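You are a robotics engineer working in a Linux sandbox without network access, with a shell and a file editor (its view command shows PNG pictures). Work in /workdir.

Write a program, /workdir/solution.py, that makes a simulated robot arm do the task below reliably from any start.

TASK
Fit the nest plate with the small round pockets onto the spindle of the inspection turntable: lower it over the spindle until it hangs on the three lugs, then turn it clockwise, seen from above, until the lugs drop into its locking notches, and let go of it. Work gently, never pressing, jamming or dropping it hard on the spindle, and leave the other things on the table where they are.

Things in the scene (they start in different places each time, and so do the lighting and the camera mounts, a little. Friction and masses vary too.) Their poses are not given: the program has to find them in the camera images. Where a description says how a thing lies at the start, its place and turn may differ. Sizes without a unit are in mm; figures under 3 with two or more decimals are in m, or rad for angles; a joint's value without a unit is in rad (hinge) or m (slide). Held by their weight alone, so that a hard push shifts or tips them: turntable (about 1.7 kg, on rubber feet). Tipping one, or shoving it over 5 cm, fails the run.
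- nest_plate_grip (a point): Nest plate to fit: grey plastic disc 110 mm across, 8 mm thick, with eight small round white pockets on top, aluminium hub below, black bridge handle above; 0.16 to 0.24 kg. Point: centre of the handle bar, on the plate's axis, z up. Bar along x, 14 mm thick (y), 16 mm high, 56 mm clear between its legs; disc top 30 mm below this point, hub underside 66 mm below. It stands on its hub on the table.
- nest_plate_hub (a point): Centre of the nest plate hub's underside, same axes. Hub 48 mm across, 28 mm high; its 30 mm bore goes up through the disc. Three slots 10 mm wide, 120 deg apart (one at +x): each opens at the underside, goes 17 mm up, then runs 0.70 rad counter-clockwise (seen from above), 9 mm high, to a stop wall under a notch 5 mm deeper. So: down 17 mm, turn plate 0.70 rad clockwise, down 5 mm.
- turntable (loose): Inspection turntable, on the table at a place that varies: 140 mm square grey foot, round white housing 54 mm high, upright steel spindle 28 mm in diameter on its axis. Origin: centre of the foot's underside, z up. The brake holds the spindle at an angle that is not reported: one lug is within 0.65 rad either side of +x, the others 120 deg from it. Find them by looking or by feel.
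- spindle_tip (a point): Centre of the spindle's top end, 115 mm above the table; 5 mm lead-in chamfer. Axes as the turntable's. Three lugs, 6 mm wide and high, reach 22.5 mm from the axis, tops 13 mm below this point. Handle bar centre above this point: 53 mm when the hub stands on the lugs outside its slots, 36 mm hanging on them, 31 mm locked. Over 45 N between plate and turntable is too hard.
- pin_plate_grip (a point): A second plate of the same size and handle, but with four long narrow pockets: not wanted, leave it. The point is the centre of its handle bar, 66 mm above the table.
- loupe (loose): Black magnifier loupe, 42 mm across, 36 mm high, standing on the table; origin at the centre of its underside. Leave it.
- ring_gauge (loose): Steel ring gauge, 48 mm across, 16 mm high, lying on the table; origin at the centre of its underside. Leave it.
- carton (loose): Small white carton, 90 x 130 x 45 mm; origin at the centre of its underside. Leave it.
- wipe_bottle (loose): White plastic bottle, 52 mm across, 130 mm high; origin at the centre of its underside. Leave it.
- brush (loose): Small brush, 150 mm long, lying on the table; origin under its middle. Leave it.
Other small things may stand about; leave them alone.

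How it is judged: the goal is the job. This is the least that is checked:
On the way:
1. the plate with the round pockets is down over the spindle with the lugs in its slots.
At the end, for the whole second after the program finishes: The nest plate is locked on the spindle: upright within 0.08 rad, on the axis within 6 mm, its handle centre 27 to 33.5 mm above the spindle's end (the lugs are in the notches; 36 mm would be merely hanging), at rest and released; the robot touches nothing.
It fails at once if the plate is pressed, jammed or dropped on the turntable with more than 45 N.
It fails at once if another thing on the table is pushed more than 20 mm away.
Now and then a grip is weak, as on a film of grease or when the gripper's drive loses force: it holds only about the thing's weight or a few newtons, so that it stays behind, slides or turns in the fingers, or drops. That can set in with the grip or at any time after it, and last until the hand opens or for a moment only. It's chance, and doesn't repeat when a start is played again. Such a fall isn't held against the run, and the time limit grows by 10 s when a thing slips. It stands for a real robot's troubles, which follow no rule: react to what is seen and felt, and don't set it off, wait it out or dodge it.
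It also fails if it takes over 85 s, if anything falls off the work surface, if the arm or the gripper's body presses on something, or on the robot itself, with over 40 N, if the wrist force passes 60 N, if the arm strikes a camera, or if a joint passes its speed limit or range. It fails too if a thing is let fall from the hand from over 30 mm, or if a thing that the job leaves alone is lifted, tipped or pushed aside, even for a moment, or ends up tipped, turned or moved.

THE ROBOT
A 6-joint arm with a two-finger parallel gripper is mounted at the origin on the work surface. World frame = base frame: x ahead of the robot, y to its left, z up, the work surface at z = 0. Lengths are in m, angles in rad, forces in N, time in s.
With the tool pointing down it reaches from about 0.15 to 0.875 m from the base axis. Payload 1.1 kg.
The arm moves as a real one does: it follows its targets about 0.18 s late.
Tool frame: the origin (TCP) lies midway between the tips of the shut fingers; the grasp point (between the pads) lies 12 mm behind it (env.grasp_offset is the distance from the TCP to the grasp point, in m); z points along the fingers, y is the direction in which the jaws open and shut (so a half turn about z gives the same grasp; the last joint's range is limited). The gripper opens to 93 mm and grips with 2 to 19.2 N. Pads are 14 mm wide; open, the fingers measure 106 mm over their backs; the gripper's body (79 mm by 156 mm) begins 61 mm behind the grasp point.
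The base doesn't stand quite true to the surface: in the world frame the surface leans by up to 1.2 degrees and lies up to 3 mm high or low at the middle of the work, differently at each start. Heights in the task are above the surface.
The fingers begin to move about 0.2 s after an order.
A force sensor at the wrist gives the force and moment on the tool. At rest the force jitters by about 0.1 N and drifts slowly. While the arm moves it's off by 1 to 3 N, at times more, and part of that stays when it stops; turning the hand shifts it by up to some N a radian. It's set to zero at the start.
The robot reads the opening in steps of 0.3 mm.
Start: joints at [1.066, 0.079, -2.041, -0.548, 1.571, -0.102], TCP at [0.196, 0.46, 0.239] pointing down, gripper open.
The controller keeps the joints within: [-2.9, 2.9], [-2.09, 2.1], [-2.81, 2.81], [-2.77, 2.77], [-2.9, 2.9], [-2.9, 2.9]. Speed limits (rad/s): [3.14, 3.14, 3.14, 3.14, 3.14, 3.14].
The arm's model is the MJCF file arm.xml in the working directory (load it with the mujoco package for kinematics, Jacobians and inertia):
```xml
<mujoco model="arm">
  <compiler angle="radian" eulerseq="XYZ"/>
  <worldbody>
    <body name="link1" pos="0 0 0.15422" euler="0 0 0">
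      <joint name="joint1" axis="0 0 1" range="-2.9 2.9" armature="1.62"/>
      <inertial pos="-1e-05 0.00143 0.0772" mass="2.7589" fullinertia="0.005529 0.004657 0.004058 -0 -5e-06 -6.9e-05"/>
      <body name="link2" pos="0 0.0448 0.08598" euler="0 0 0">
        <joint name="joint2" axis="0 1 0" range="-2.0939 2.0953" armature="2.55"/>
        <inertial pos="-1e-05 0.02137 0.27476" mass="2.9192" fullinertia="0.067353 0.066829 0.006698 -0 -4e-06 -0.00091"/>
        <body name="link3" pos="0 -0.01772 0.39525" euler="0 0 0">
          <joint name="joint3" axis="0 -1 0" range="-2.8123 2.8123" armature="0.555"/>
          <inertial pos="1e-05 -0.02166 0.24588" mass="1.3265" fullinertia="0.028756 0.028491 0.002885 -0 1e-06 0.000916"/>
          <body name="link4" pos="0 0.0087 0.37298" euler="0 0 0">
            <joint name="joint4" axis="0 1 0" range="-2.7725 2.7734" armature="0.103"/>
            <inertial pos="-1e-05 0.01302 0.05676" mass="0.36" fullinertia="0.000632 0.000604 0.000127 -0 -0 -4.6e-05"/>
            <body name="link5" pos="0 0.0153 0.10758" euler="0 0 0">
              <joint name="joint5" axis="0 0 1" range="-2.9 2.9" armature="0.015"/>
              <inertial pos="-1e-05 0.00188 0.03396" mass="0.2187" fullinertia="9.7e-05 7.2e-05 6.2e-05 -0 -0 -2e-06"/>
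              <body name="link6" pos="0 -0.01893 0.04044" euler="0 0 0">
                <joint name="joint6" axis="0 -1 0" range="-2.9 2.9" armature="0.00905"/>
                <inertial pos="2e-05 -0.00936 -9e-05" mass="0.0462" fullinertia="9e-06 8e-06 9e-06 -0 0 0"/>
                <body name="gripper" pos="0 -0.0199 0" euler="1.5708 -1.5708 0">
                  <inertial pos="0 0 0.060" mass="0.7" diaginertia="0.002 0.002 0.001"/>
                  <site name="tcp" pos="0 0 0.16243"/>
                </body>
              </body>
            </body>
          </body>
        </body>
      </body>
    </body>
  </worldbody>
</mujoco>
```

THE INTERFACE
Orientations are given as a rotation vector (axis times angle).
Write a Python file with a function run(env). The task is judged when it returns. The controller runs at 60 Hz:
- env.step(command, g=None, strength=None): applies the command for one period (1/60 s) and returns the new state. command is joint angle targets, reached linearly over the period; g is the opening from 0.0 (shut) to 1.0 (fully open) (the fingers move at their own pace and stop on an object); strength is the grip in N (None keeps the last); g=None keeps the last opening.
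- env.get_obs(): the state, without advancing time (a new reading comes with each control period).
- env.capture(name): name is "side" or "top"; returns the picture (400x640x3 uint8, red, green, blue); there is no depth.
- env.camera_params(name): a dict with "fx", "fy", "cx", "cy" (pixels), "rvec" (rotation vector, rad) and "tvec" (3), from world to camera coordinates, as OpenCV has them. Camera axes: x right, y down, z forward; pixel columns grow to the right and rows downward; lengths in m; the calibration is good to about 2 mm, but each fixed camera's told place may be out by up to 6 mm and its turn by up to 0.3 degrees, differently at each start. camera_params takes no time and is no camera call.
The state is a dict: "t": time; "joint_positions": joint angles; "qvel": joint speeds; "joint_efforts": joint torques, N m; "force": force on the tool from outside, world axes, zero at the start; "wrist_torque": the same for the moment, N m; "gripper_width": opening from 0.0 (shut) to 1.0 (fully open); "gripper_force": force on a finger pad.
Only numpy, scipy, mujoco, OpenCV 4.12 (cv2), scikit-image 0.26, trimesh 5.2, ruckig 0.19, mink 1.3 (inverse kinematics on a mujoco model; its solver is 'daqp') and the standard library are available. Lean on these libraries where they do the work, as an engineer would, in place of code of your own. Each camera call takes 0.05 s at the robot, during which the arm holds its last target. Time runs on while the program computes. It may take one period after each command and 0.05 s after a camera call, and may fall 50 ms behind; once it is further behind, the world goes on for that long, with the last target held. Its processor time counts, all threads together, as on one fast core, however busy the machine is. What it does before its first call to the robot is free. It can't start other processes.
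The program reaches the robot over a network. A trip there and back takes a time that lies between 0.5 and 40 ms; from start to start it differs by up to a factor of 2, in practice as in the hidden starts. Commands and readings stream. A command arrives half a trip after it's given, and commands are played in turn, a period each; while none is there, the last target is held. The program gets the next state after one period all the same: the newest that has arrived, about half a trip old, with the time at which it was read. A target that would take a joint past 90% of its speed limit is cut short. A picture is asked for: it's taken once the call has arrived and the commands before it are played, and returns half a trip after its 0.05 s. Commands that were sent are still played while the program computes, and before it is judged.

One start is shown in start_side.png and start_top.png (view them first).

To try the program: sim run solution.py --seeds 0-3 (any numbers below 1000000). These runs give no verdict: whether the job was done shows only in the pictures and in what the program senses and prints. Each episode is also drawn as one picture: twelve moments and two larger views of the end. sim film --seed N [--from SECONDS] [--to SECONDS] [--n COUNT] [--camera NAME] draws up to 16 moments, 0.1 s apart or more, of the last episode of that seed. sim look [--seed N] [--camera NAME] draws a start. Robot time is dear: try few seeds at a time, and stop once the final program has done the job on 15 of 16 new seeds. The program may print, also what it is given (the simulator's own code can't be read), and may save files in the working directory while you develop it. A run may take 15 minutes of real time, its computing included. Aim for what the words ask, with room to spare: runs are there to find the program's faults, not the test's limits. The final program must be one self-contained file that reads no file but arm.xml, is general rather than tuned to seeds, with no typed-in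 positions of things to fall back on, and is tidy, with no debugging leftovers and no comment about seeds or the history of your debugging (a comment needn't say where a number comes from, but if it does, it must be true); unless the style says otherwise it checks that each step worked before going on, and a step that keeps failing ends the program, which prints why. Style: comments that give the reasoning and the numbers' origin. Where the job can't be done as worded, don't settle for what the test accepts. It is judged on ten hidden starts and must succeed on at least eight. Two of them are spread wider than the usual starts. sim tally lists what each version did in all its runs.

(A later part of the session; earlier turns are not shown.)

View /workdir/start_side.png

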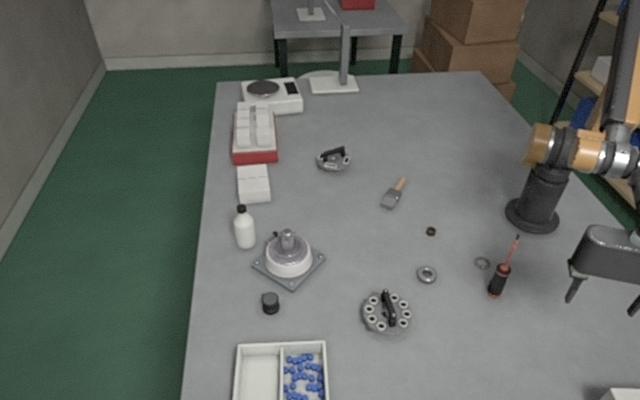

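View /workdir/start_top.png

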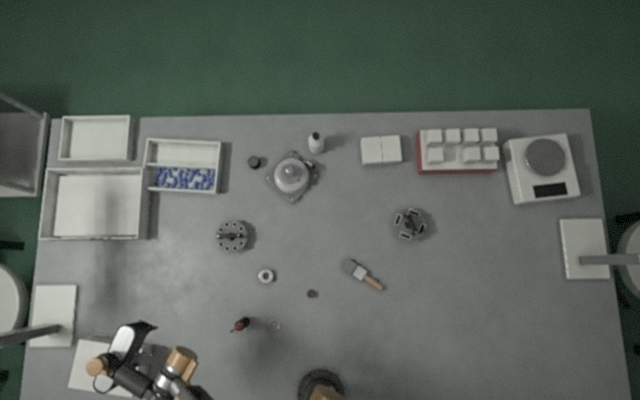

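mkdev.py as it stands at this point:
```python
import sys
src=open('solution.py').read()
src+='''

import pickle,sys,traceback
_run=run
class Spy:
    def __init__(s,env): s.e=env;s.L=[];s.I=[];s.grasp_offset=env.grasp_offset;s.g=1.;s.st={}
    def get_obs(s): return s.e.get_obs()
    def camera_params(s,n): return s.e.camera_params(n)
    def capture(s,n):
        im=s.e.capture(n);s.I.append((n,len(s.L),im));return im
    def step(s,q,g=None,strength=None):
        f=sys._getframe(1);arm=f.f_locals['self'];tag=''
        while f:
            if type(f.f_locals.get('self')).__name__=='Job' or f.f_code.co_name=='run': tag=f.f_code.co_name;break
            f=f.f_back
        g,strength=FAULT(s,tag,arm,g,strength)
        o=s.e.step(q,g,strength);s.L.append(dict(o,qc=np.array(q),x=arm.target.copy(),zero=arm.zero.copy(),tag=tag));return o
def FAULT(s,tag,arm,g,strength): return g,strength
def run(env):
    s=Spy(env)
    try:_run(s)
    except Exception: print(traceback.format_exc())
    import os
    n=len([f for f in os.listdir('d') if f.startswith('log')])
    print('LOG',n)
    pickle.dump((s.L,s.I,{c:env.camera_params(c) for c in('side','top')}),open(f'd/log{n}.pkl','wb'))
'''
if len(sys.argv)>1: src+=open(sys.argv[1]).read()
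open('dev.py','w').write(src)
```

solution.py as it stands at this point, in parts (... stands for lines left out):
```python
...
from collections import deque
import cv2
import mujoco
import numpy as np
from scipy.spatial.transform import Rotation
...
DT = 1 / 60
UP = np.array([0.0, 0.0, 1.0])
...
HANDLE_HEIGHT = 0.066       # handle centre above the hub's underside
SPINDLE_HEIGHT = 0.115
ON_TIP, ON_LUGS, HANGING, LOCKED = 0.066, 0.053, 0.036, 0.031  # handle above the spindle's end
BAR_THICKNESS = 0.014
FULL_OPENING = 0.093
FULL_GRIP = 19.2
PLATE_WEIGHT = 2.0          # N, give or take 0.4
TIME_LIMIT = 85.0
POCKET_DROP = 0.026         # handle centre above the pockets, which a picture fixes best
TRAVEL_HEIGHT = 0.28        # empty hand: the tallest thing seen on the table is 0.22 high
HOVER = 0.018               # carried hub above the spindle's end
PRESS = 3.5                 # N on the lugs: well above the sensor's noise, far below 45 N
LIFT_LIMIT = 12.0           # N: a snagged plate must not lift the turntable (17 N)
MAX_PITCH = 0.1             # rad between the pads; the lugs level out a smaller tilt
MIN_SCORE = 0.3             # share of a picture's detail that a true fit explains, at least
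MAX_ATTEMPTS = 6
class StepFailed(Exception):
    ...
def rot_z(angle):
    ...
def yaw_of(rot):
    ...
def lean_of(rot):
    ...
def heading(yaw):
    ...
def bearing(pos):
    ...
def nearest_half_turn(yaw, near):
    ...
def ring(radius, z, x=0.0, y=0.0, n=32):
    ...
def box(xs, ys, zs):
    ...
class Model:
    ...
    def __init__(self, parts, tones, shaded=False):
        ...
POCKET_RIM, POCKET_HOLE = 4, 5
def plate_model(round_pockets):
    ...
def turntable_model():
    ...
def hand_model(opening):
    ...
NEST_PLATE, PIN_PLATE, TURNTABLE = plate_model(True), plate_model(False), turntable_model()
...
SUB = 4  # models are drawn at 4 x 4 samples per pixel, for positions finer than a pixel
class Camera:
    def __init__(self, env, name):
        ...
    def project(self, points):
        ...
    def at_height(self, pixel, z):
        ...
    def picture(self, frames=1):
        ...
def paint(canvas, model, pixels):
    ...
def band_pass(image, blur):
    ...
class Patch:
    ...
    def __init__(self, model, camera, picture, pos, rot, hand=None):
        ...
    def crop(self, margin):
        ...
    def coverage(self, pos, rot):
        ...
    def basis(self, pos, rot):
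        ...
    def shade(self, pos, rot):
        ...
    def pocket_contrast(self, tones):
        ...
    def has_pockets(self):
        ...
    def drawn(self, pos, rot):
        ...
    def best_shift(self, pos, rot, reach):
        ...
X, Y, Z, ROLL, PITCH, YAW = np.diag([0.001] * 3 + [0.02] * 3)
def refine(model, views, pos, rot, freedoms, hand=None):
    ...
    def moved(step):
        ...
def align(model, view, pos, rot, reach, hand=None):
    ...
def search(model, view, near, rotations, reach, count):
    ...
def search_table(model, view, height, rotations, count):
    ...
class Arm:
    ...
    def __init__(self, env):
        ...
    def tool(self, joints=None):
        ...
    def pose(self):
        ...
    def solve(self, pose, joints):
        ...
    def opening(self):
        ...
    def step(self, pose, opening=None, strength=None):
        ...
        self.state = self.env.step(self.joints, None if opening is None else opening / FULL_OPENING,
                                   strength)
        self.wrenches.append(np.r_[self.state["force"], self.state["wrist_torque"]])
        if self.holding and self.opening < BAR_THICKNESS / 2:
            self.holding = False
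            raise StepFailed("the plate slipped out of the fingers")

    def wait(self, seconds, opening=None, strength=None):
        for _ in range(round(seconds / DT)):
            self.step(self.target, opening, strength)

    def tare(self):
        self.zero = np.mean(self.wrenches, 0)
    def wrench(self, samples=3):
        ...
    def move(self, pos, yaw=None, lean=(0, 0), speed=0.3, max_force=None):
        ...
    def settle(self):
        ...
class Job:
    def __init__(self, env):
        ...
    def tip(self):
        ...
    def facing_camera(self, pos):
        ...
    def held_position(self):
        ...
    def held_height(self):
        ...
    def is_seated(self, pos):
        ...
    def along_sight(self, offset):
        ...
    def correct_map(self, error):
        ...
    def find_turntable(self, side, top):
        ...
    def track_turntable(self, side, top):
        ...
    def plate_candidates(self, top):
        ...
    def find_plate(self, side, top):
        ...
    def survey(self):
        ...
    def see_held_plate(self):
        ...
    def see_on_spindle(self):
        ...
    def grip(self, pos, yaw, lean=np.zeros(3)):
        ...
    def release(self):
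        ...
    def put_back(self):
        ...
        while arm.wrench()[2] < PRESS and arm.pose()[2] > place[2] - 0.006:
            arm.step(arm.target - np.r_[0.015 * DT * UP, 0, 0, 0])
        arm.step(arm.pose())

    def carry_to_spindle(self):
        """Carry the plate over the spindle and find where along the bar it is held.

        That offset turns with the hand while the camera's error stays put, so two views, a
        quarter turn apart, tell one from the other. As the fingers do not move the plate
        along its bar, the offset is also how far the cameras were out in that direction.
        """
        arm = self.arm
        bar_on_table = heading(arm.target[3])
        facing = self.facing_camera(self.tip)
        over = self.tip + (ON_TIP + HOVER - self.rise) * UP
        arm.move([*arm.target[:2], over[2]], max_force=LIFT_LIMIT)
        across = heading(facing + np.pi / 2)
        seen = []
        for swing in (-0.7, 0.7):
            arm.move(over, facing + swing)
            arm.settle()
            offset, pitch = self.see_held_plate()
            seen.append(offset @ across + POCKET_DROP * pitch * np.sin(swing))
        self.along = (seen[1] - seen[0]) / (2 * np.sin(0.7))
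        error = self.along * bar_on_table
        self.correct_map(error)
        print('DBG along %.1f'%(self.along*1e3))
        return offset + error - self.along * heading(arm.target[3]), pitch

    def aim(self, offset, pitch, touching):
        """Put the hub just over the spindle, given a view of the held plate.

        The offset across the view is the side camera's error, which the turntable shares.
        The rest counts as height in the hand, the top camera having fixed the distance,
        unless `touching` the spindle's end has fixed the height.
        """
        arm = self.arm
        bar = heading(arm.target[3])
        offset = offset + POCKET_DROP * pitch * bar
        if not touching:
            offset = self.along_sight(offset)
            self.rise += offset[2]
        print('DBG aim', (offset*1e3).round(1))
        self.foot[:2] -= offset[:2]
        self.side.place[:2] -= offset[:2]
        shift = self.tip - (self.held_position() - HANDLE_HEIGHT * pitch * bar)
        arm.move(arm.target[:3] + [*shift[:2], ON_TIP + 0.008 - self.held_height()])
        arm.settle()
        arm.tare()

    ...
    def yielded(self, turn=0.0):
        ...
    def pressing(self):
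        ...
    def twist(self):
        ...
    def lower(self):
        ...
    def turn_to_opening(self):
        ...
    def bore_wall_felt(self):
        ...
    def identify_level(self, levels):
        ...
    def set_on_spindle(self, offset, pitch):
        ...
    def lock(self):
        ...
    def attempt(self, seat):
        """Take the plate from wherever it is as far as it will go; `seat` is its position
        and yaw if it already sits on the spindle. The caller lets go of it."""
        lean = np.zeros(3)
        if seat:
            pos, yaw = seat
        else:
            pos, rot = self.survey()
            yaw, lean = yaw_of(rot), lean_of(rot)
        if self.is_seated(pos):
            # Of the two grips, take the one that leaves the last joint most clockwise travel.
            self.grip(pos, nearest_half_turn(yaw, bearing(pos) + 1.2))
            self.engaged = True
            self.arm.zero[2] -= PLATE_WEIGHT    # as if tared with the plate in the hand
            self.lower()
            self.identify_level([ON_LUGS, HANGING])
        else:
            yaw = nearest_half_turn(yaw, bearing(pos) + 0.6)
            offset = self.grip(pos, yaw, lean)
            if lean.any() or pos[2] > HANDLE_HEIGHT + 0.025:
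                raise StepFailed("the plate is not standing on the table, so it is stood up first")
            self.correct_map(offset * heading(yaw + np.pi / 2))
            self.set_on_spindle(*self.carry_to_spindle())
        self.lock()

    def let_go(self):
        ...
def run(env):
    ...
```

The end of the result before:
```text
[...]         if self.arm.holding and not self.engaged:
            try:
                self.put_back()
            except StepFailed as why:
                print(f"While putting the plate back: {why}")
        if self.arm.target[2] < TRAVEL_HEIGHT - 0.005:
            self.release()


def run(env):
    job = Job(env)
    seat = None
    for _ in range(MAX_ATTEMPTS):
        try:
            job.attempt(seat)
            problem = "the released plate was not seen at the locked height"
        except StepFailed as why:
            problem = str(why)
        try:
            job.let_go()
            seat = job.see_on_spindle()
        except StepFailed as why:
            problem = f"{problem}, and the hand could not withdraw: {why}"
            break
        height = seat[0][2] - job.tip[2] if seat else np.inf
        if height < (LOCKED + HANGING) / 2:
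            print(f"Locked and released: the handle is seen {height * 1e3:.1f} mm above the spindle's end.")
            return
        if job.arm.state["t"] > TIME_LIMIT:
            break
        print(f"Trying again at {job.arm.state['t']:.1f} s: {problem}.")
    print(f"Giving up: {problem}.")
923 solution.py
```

```bash
cd /workdir; python - <<'E'
s=open('solution.py').read()
def rep(a,b):
    global s
    assert s.count(a)==1,a;s=s.replace(a,b)
rep('''        arm.move(arm.target[:3] + [*shift[:2], ON_TIP + 0.008 - self.held_height()])
''','''        # After a miss the height is in doubt, so the whole way down is left to the slow descent.
        shift[2] = 0.0 if touching else ON_TIP + 0.01 - self.held_height()
        arm.move(arm.target[:3] + shift)
''')
rep("if lean.any() or","if np.linalg.norm(lean) > 0.1 or")
rep("two views, a\n        quarter turn apart, tell","two views,\n        1.4 rad apart, tell")
rep("    def wait(self, seconds, opening=None, strength=None):","    def wait(self, seconds, opening=None):")
rep("self.step(self.target, opening, strength)","self.step(self.target, opening)")
open('solution.py','w').write(s)
E
. ./ft.sh
mis(){ cat > d/f.py <<E

_cm=Job.correct_map
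def cm(self,e):
    if not hasattr(self,'hit'): self.hit=1;e=e+np.array([0,$1,0])
    _cm(self,e)
Job.correct_map=cm
E
python mkdev.py d/f.py; echo "=== mis $@"; sim run dev.py --seeds $2 | grep -v 'DBG tt\|drawn'; }
mis 0.010 12; mis -0.009 13; ft weak lower 0.3 14;  ft drop turn_to_opening 0.1 15; ft drop carry_to_spindle 1.7 16
```

```text
=== mis 0.010 12
seed 12: ran (89.63 s, 4.33 s of it while the program computed)
  peaks (forces smoothed over 0.04 s; joint_speed as a share of its limit): {'wrist_N': 53.43, 'joint_speed': 0.75}
  printed:
    DBG cand [0.5445 0.3913 0.066 ] [0. 0. 0.] 0.68 0.24 0.8269980053613617
    DBG plate [0.541  0.3937 0.062 ] 1.193 [0. 0. 0.] [np.float64(0.21), np.float64(0.75)]
    Trying again at 6.2 s: the grip is weak.
    DBG cand [0.543  0.3916 0.066 ] [ 0.01 -0.01  0.  ] 0.67 0.2 0.883293931641358
    DBG plate [0.5396 0.3947 0.0625] 1.2 [0. 0. 0.] [np.float64(0.15), np.float64(0.75)]
    DBG track [ 0.  -0.1  0. ] [np.float64(0.66), np.float64(0.72)]
    DBG grip offset -0.0017177512886597931
    DBG held [1.6 7.8] pitch 0.022 score 0.61 [-0.6  0.2 -1.7]
    DBG held [6.5 8.6] pitch 0.002 score 0.61 [-0.4  0.1 -1.5]
    DBG along -3.7
    DBG aim [ 2.2 -0.2 -7. ]
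    DBG first 60.6 [ 0.4 -0.1 60.6] rise -5.0
    DBG held [0.9 6.3] pitch 0.007 score 0.57 [ 0.6 -1.1  0.1]
    Trying again at 28.3 s: the plate is not seen in the hand.
    DBG cand [0.5488 0.4059 0.066 ] [ 0.01 -0.01  0.  ] 0.75 0.38 0.7501282116372308
    DBG plate [0.5493 0.4071 0.063 ] 2.827 [0. 0. 0.] [np.float64(0.76), np.float64(0.05)]
    DBG track [0.6 0.1 0. ] [np.float64(0.65), np.float64(0.71)]
    DBG grip offset -0.008631829896907216
    DBG held [-2.6 -1.3] pitch -0.000 score 0.57 [-0.6 -0.  -1.3]
    DBG held [-1.4 -0.4] pitch -0.036 score 0.53 [-0.4 -0.2 -1.7]
    Trying again at 46.2 s: the plate is not seen in the hand.
    DBG cand [0.5402 0.3907 0.066 ] [ 0.01 -0.    0.  ] 0.72 0.32 0.7516210444023779
    DBG plate [0.5406 0.3917 0.0632] 2.833 [0. 0. 0.] [np.float64(0.72), np.float64(0.04)]
    DBG track [-0.1 -0.   0. ] [np.float64(0.65), np.float64(0.71)]
    DBG grip offset -6.438466494845373e-05
    DBG held [-1.6  6. ] pitch -0.018 score 0.63 [-0.5  0.5 -1.3]
    DBG held [-0.8  5.8] pitch -0.019 score 0.59 [-0.4  0.1 -1.4]
    DBG along -0.6
    DBG aim [-2.3  0.2 -5.2]
    DBG first 39.1 [ 0.4 -0.  39.1] rise -3.2
    DBG held [-0.1  1.1] pitch -0.020 score 0.39 [0.5 0.2 2.6]
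    DBG identify seen 38.4 felt 39.1
    DBG level 31.1 False yaw 1.615 [ 0.1 -0.  31.1] t 67.1
    DBG on spindle [-1.   0.1 28.5] 0.41 0.07312443585925647
    Trying again at 68.6 s: the released plate was not seen at the locked height.
    DBG cand [ 0.6329 -0.0098  0.066 ] [-0.01 -0.02  0.  ] 0.47 0.24 0.7310175495255746
    DBG cand [ 0.6935 -0.0646  0.066 ] [ 0.36 -0.09  0.  ] 0.05 0.06 0.017856406423350905
    DBG cand [0.5638 0.0381 0.066 ] [ 0.07 -0.06  0.  ] 0.08 0.08 0.131401605498599
    DBG cand [ 0.6123 -0.0024  0.165 ] [-0.22 -0.06  0.  ] 0.47 0.14 0.8322465057458052
    DBG cand [ 0.6186 -0.005   0.11  ] [-0.16 -0.23  0.  ] 0.47 0.13 0.9143781406042462
    DBG cand [ 0.7004 -0.0602  0.071 ] [ 0.36  0.26 -0.  ] 0.09 0.04 0.06387466361629814
    DBG cand [ 0.6283 -0.0073  0.071 ] [-0.1  -0.15  0.  ] 0.37 0.12 0.8286874979590415
    DBG cand [0.6214 0.0681 0.071 ] [-0.76 -0.08  0.  ] 0.18 0.14 0.6863081289455197
    DBG plate [ 0.6299 -0.0098  0.0828] 1.617 [0. 0. 0.] [np.float64(0.52), np.float64(0.11)]
    DBG on spindle [-3.   0.3 20. ] 0.17 0.0772867892121033
    Trying again at 78.1 s: the hand met something on its way.
    DBG cand [ 0.7119 -0.0554  0.066 ] [ 0.02 -0.05  0.  ] 0.05 0.02 0.02702069352565815
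    DBG cand [ 0.6431 -0.0105  0.066 ] [-0.01 -0.03  0.  ] 0.5 0.29 0.7244890943699064
    DBG cand [0.5742 0.0353 0.066 ] [ 0.09  0.07 -0.  ] 0.08 0.09 0.0016740120370446145
    DBG cand [ 0.6168 -0.0034  0.165 ] [-0.2  -0.24  0.  ] 0.46 0.16 0.8254227174089723
    DBG cand [ 0.628  -0.0075  0.11  ] [-0.08 -0.24  0.  ] 0.5 0.14 0.9229695406859668
    DBG cand [ 0.7122 -0.0619  0.071 ] [ 0.47  0.25 -0.  ] 0.09 0.05 0.07589075986426178
    DBG cand [0.5609 0.037  0.071 ] [-0.11 -0.48  0.  ] 0.25 0.19 0.1095621715099745
    DBG cand [ 0.6373 -0.0064  0.071 ] [-0.15 -0.18  0.  ] 0.36 0.13 0.8010539326926795
    DBG plate [ 0.6398 -0.0102  0.083 ] 1.627 [0. 0. 0.] [np.float64(0.57), np.float64(0.1)]
    DBG on spindle [ 1.2 -0.1 39.7] 0.05 0.34137338055396926
    Giving up: the hand met something on its way.
    LOG 14
1 run
=== mis -0.009 13
seed 13: ran (4.89 s, 1.22 s of it while the program computed)
  peaks (forces smoothed over 0.04 s; joint_speed as a share of its limit): {'wrist_N': 0.85, 'joint_speed': 0.19}
  printed:
    DBG cand [0.4737 0.4172 0.066 ] [0. 0. 0.] 0.78 0.66 0.1292827104583938
    DBG cand [0.228  0.3103 0.066 ] [0. 0. 0.] 0.02 0.02 -0.007288693762808343
    DBG cand [ 0.499  -0.2423  0.066 ] [0. 0. 0.] 0.14 0.12 0.17992566761950848
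    Trying again at 1.8 s: the plate with the round pockets was not found in a pose fit to grip.
    DBG cand [0.4737 0.4172 0.066 ] [0. 0. 0.] 0.78 0.67 0.12368579593204641
    DBG cand [ 0.4994 -0.2425  0.066 ] [0. 0. 0.] 0.14 0.12 0.1921750433111666
    DBG cand [0.2265 0.3088 0.066 ] [0. 0. 0.] 0.01 0.02 0.006184355315038057
    Trying again at 1.8 s: the plate with the round pockets was not found in a pose fit to grip.
    DBG cand [0.4736 0.4171 0.066 ] [0. 0. 0.] 0.78 0.66 0.1297072624378661
    DBG cand [ 0.4991 -0.2425  0.066 ] [0. 0. 0.] 0.13 0.12 0.1884591316249517
    DBG cand [0.2251 0.3135 0.066 ] [0. 0. 0.] 0.02 0.01 0.01489986585459652
    Trying again at 1.8 s: the plate with the round pockets was not found in a pose fit to grip.
    DBG cand [0.4737 0.4172 0.066 ] [0. 0. 0.] 0.79 0.66 0.13029383498124933
    DBG cand [0.2258 0.3162 0.066 ] [0. 0. 0.] 0.03 0.01 0.02922274924359985
    DBG cand [ 0.499  -0.2424  0.066 ] [0. 0. 0.] 0.14 0.12 0.1775302536012865
    Trying again at 1.8 s: the plate with the round pockets was not found in a pose fit to grip.
    DBG cand [0.4736 0.4172 0.066 ] [0. 0. 0.] 0.78 0.66 0.11798371744176371
    DBG cand [ 0.4991 -0.2425  0.066 ] [0. 0. 0.] 0.14 0.12 0.16673664318905324
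    DBG cand [ 0.436  -0.3135  0.066 ] [0. 0. 0.] 0.03 0.05 0.030541950108647978
    Trying again at 1.8 s: the plate with the round pockets was not found in a pose fit to grip.
    DBG cand [0.4737 0.4172 0.066 ] [0. 0. 0.] 0.78 0.67 0.13594728942453438
    DBG cand [ 0.499  -0.2428  0.066 ] [0. 0. 0.] 0.14 0.13 0.1941605796312148
    DBG cand [0.2264 0.3134 0.066 ] [0. 0. 0.] 0.02 0.0 0.022061207794131312
    Trying again at 1.8 s: the plate with the round pockets was not found in a pose fit to grip.
    Giving up: the plate with the round pockets was not found in a pose fit to grip.
    LOG 15
1 run
=== weak lower 0.3 14
seed 14: ran (66.77 s, 0.93 s of it while the program computed)
  peaks (forces smoothed over 0.04 s; joint_speed as a share of its limit): {'wrist_N': 3.89, 'joint_speed': 0.76}
  printed:
    DBG cand [0.5424 0.2703 0.066 ] [0. 0. 0.] 0.67 0.31 0.8262321140512161
    DBG plate [0.5438 0.2701 0.0652] 1.22 [0. 0. 0.] [np.float64(0.61), np.float64(0.72)]
    DBG grip offset -6.438466494845373e-05
    DBG held [-1.   1.1] pitch 0.010 score 0.62 [-0.3  0.2 -2.4]
    DBG held [3.9 0.8] pitch 0.002 score 0.63 [ 0.   0.3 -2.3]
    DBG along -3.8
    DBG aim [ 0.5 -0.1 -0.4]
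    FAULT at 9.7 [ 0.609  0.078  0.188  2.148  0.    -0.   ]
    DBG first 54.1 [ 0.4 -0.1 54.1] rise 1.6
    DBG wall after 5.9 dz 0.9
    DBG held [ 2.4 13.5] pitch -0.018 score 0.42 [1.6 0.9 0.5]
    DBG aim [ 2.4 13.5  0. ]
    DBG first 79.7 [ 1.9  0.5 79.7] rise 13.5
    DBG held [ -3.  -13.2] pitch -0.032 score 0.59 [ 0.1 -0.2  0.7]
    DBG aim [ -3.  -13.2  -0. ]
    DBG first 54.4 [ 2.3  0.3 54.4] rise -0.2
    DBG held [ 2.8 12.2] pitch 0.000 score 0.44 [1.2 1.2 1.1]
    Trying again at 28.4 s: the bore keeps missing the spindle.
    DBG cand [0.5448 0.2645 0.066 ] [ 0.  0. -0.] 0.81 0.44 0.8722220404707051
    DBG plate [0.5459 0.2645 0.0652] 2.484 [0. 0. 0.] [np.float64(0.77), np.float64(0.74)]
    DBG track [0.1 0.1 0. ] [np.float64(0.67), np.float64(0.59)]
    Trying again at 37.5 s: the grip is weak.
    DBG cand [0.5443 0.2645 0.066 ] [ 0.   -0.01  0.  ] 0.82 0.41 0.8710180287267557
    DBG plate [0.5457 0.2643 0.0653] 2.484 [0. 0. 0.] [np.float64(0.77), np.float64(0.74)]
    DBG track [-0.  0.  0.] [np.float64(0.67), np.float64(0.58)]
    DBG grip offset -0.0005153028350515466
    DBG held [0.5 0.4] pitch 0.015 score 0.61 [-0.   0.1 -2.6]
    DBG held [1.  0.4] pitch 0.018 score 0.63 [ 0.2  0.  -2.3]
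    DBG along -0.4
    DBG aim [ 1.1 -0.1 -0.5]
    DBG first 53.9 [ 0.4  0.  53.9] rise 1.5
    DBG wall after 2.2 dz 0.0
    DBG held [ 0.1 -0. ] pitch 0.014 score 0.62 [-0.1 -0.4  0.8]
    DBG identify seen 54.3 felt 53.9
    DBG level 36.0 False yaw 1.117 [ 0.5  0.6 36. ] t 60.5
    DBG level 31.1 False yaw 0.401 [-0.1  0.  31.1] t 63.7
    DBG on spindle [-0.   0.  30.5] 0.57 1.1567898668462056
    Locked and released: the handle is seen 30.5 mm above the spindle's end.
    LOG 16
1 run
=== drop turn_to_opening 0.1 15
seed 15: ran (28.34 s, 0.46 s of it while the program computed)
  peaks (forces smoothed over 0.04 s; joint_speed as a share of its limit): {'wrist_N': 4.65, 'joint_speed': 0.72}
  printed:
    DBG cand [ 0.4706 -0.3948  0.066 ] [0. 0. 0.] 0.58 0.43 0.5205241491449196
    DBG cand [ 0.5396 -0.4341  0.066 ] [0. 0. 0.] 0.13 0.02 0.04696096377242195
    DBG cand [0.4611 0.3018 0.066 ] [0. 0. 0.] 0.12 0.43 0.38994904549859943
    DBG plate [ 0.471  -0.3974  0.0566] 1.082 [0. 0. 0.] [np.float64(0.58), np.float64(0.55)]
    DBG grip offset -0.002845046713917527
    DBG held [-0.3 -0.1] pitch -0.004 score 0.59 [-0.1 -0.1 -1.4]
    DBG held [ 2.7 -0.4] pitch -0.018 score 0.58 [-0.2 -0.4 -1.4]
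    DBG along -2.3
    DBG aim [ 0.5 -0.1  0.4]
    DBG first 53.1 [ 0.4 -0.1 53.1] rise 2.4
    DBG wall after 2.5 dz -0.0
    DBG held [-0.3 -0.3] pitch -0.017 score 0.62 [-0.4 -1.1  2.3]
    DBG identify seen 54.6 felt 53.1
    FAULT at 16.9 [0.586 0.149 0.166 2.08  0.    0.   ]
    DBG level 51.4 False yaw 1.955 [ 0.3  0.5 51.4] t 17.8
    DBG level 34.3 False yaw 1.268 [ 0.3 -0.3 34.3] t 22.2
    DBG level 29.4 False yaw 0.557 [ 0.4 -0.  29.4] t 25.4
    DBG on spindle [-0.5  0.1 31.7] 0.58 0.9642615908253493
    Locked and released: the handle is seen 31.7 mm above the spindle's end.
    LOG 17
1 run
=== drop carry_to_spindle 1.7 16
seed 16: ran (48.14 s, 2.0 s of it while the program computed)
  peaks (forces smoothed over 0.04 s; joint_speed as a share of its limit): {'wrist_N': 7.18, 'joint_speed': 0.9}
  printed:
    DBG cand [0.385  0.3728 0.066 ] [0. 0. 0.] 0.75 0.27 0.9167958874373394
    DBG plate [0.3838 0.3737 0.0641] 2.568 [0. 0. 0.] [np.float64(0.69), np.float64(0.66)]
    DBG grip offset -0.0039723421391752575
    FAULT at 6.9 [ 4.170e-01  2.820e-01  1.970e-01  1.946e+00 -1.000e-03  1.000e-03]
    DBG on spindle [ 1.5 -0.5 27.7] 0.08 -0.2858017030767206
    Trying again at 9.0 s: the plate slipped out of the fingers.
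    DBG cand [0.4198 0.164  0.066 ] [ 0.02 -0.14  0.  ] 0.26 0.21 0.031955273850463026
    DBG cand [0.2373 0.3106 0.066 ] [-0.17  0.24  0.  ] 0.03 0.04 0.030434231102309216
    DBG cand [ 0.5171 -0.3833  0.066 ] [ 0.06 -0.04  0.  ] 0.18 0.18 0.031806362149351515
    DBG cand [0.4049 0.1494 0.165 ] [ 0.07 -0.77  0.  ] 0.27 0.13 0.4624547283721834
    DBG cand [0.4064 0.1561 0.11  ] [ 0.1  -0.76  0.  ] 0.37 0.19 0.6353835541609503
    DBG cand [0.4078 0.1611 0.071 ] [ 0.11 -0.72  0.  ] 0.42 0.22 0.6860922880676094
    DBG cand [ 0.8397 -0.4371  0.071 ] [ 0.78 -0.06  0.  ] 0.44 0.44 0.19750450771799322
    DBG cand [0.7103 0.3846 0.071 ] [-0.81 -0.13  0.  ] 0.35 0.3 0.4631134937782044
    DBG plate [0.4076 0.1621 0.0659] 0.934 [ 0.109 -0.689  0.   ] [np.float64(0.42), np.float64(0.38)]
    DBG track [ 0.  -0.1  0. ] [np.float64(0.63), np.float64(0.67)]
    DBG grip offset 0.002845046713917527
    Trying again at 24.0 s: the plate is not standing on the table, so it is stood up first.
    DBG cand [0.3899 0.3757 0.066 ] [ 0.   -0.01  0.  ] 0.82 0.29 0.9568226212409648
    DBG plate [0.3889 0.3768 0.0642] 1.332 [0. 0. 0.] [np.float64(0.73), np.float64(0.65)]
    DBG track [0. 0. 0.] [np.float64(0.66), np.float64(0.69)]
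    DBG grip offset 0.002318975515463918
    DBG held [ 0.9 -3.7] pitch 0.014 score 0.43 [-0.4 -0.1 -2.1]
    DBG held [-0.7 -3.7] pitch 0.016 score 0.52 [ 0.   0.4 -2.2]
    DBG along 1.2
    DBG aim [ 1.1 -0.4  3. ]
    DBG first 56.3 [ 0.4  0.3 56.3] rise 5.0
    DBG wall after 1.4 dz 0.2
    DBG held [-0.2  0.7] pitch -0.023 score 0.49 [-0.9  0.6  1.8]
    DBG identify seen 55.3 felt 56.3
    DBG level 36.2 False yaw 1.829 [ 0.6  0.3 36.2] t 42.0
    DBG level 31.2 False yaw 1.131 [-0.  -0.1 31.2] t 45.1
    DBG on spindle [ 0.7 -0.2 30.3] 0.47 0.45301166189442504
    Locked and released: the handle is seen 30.3 mm above the spindle's end.
    LOG 18
1 run
```

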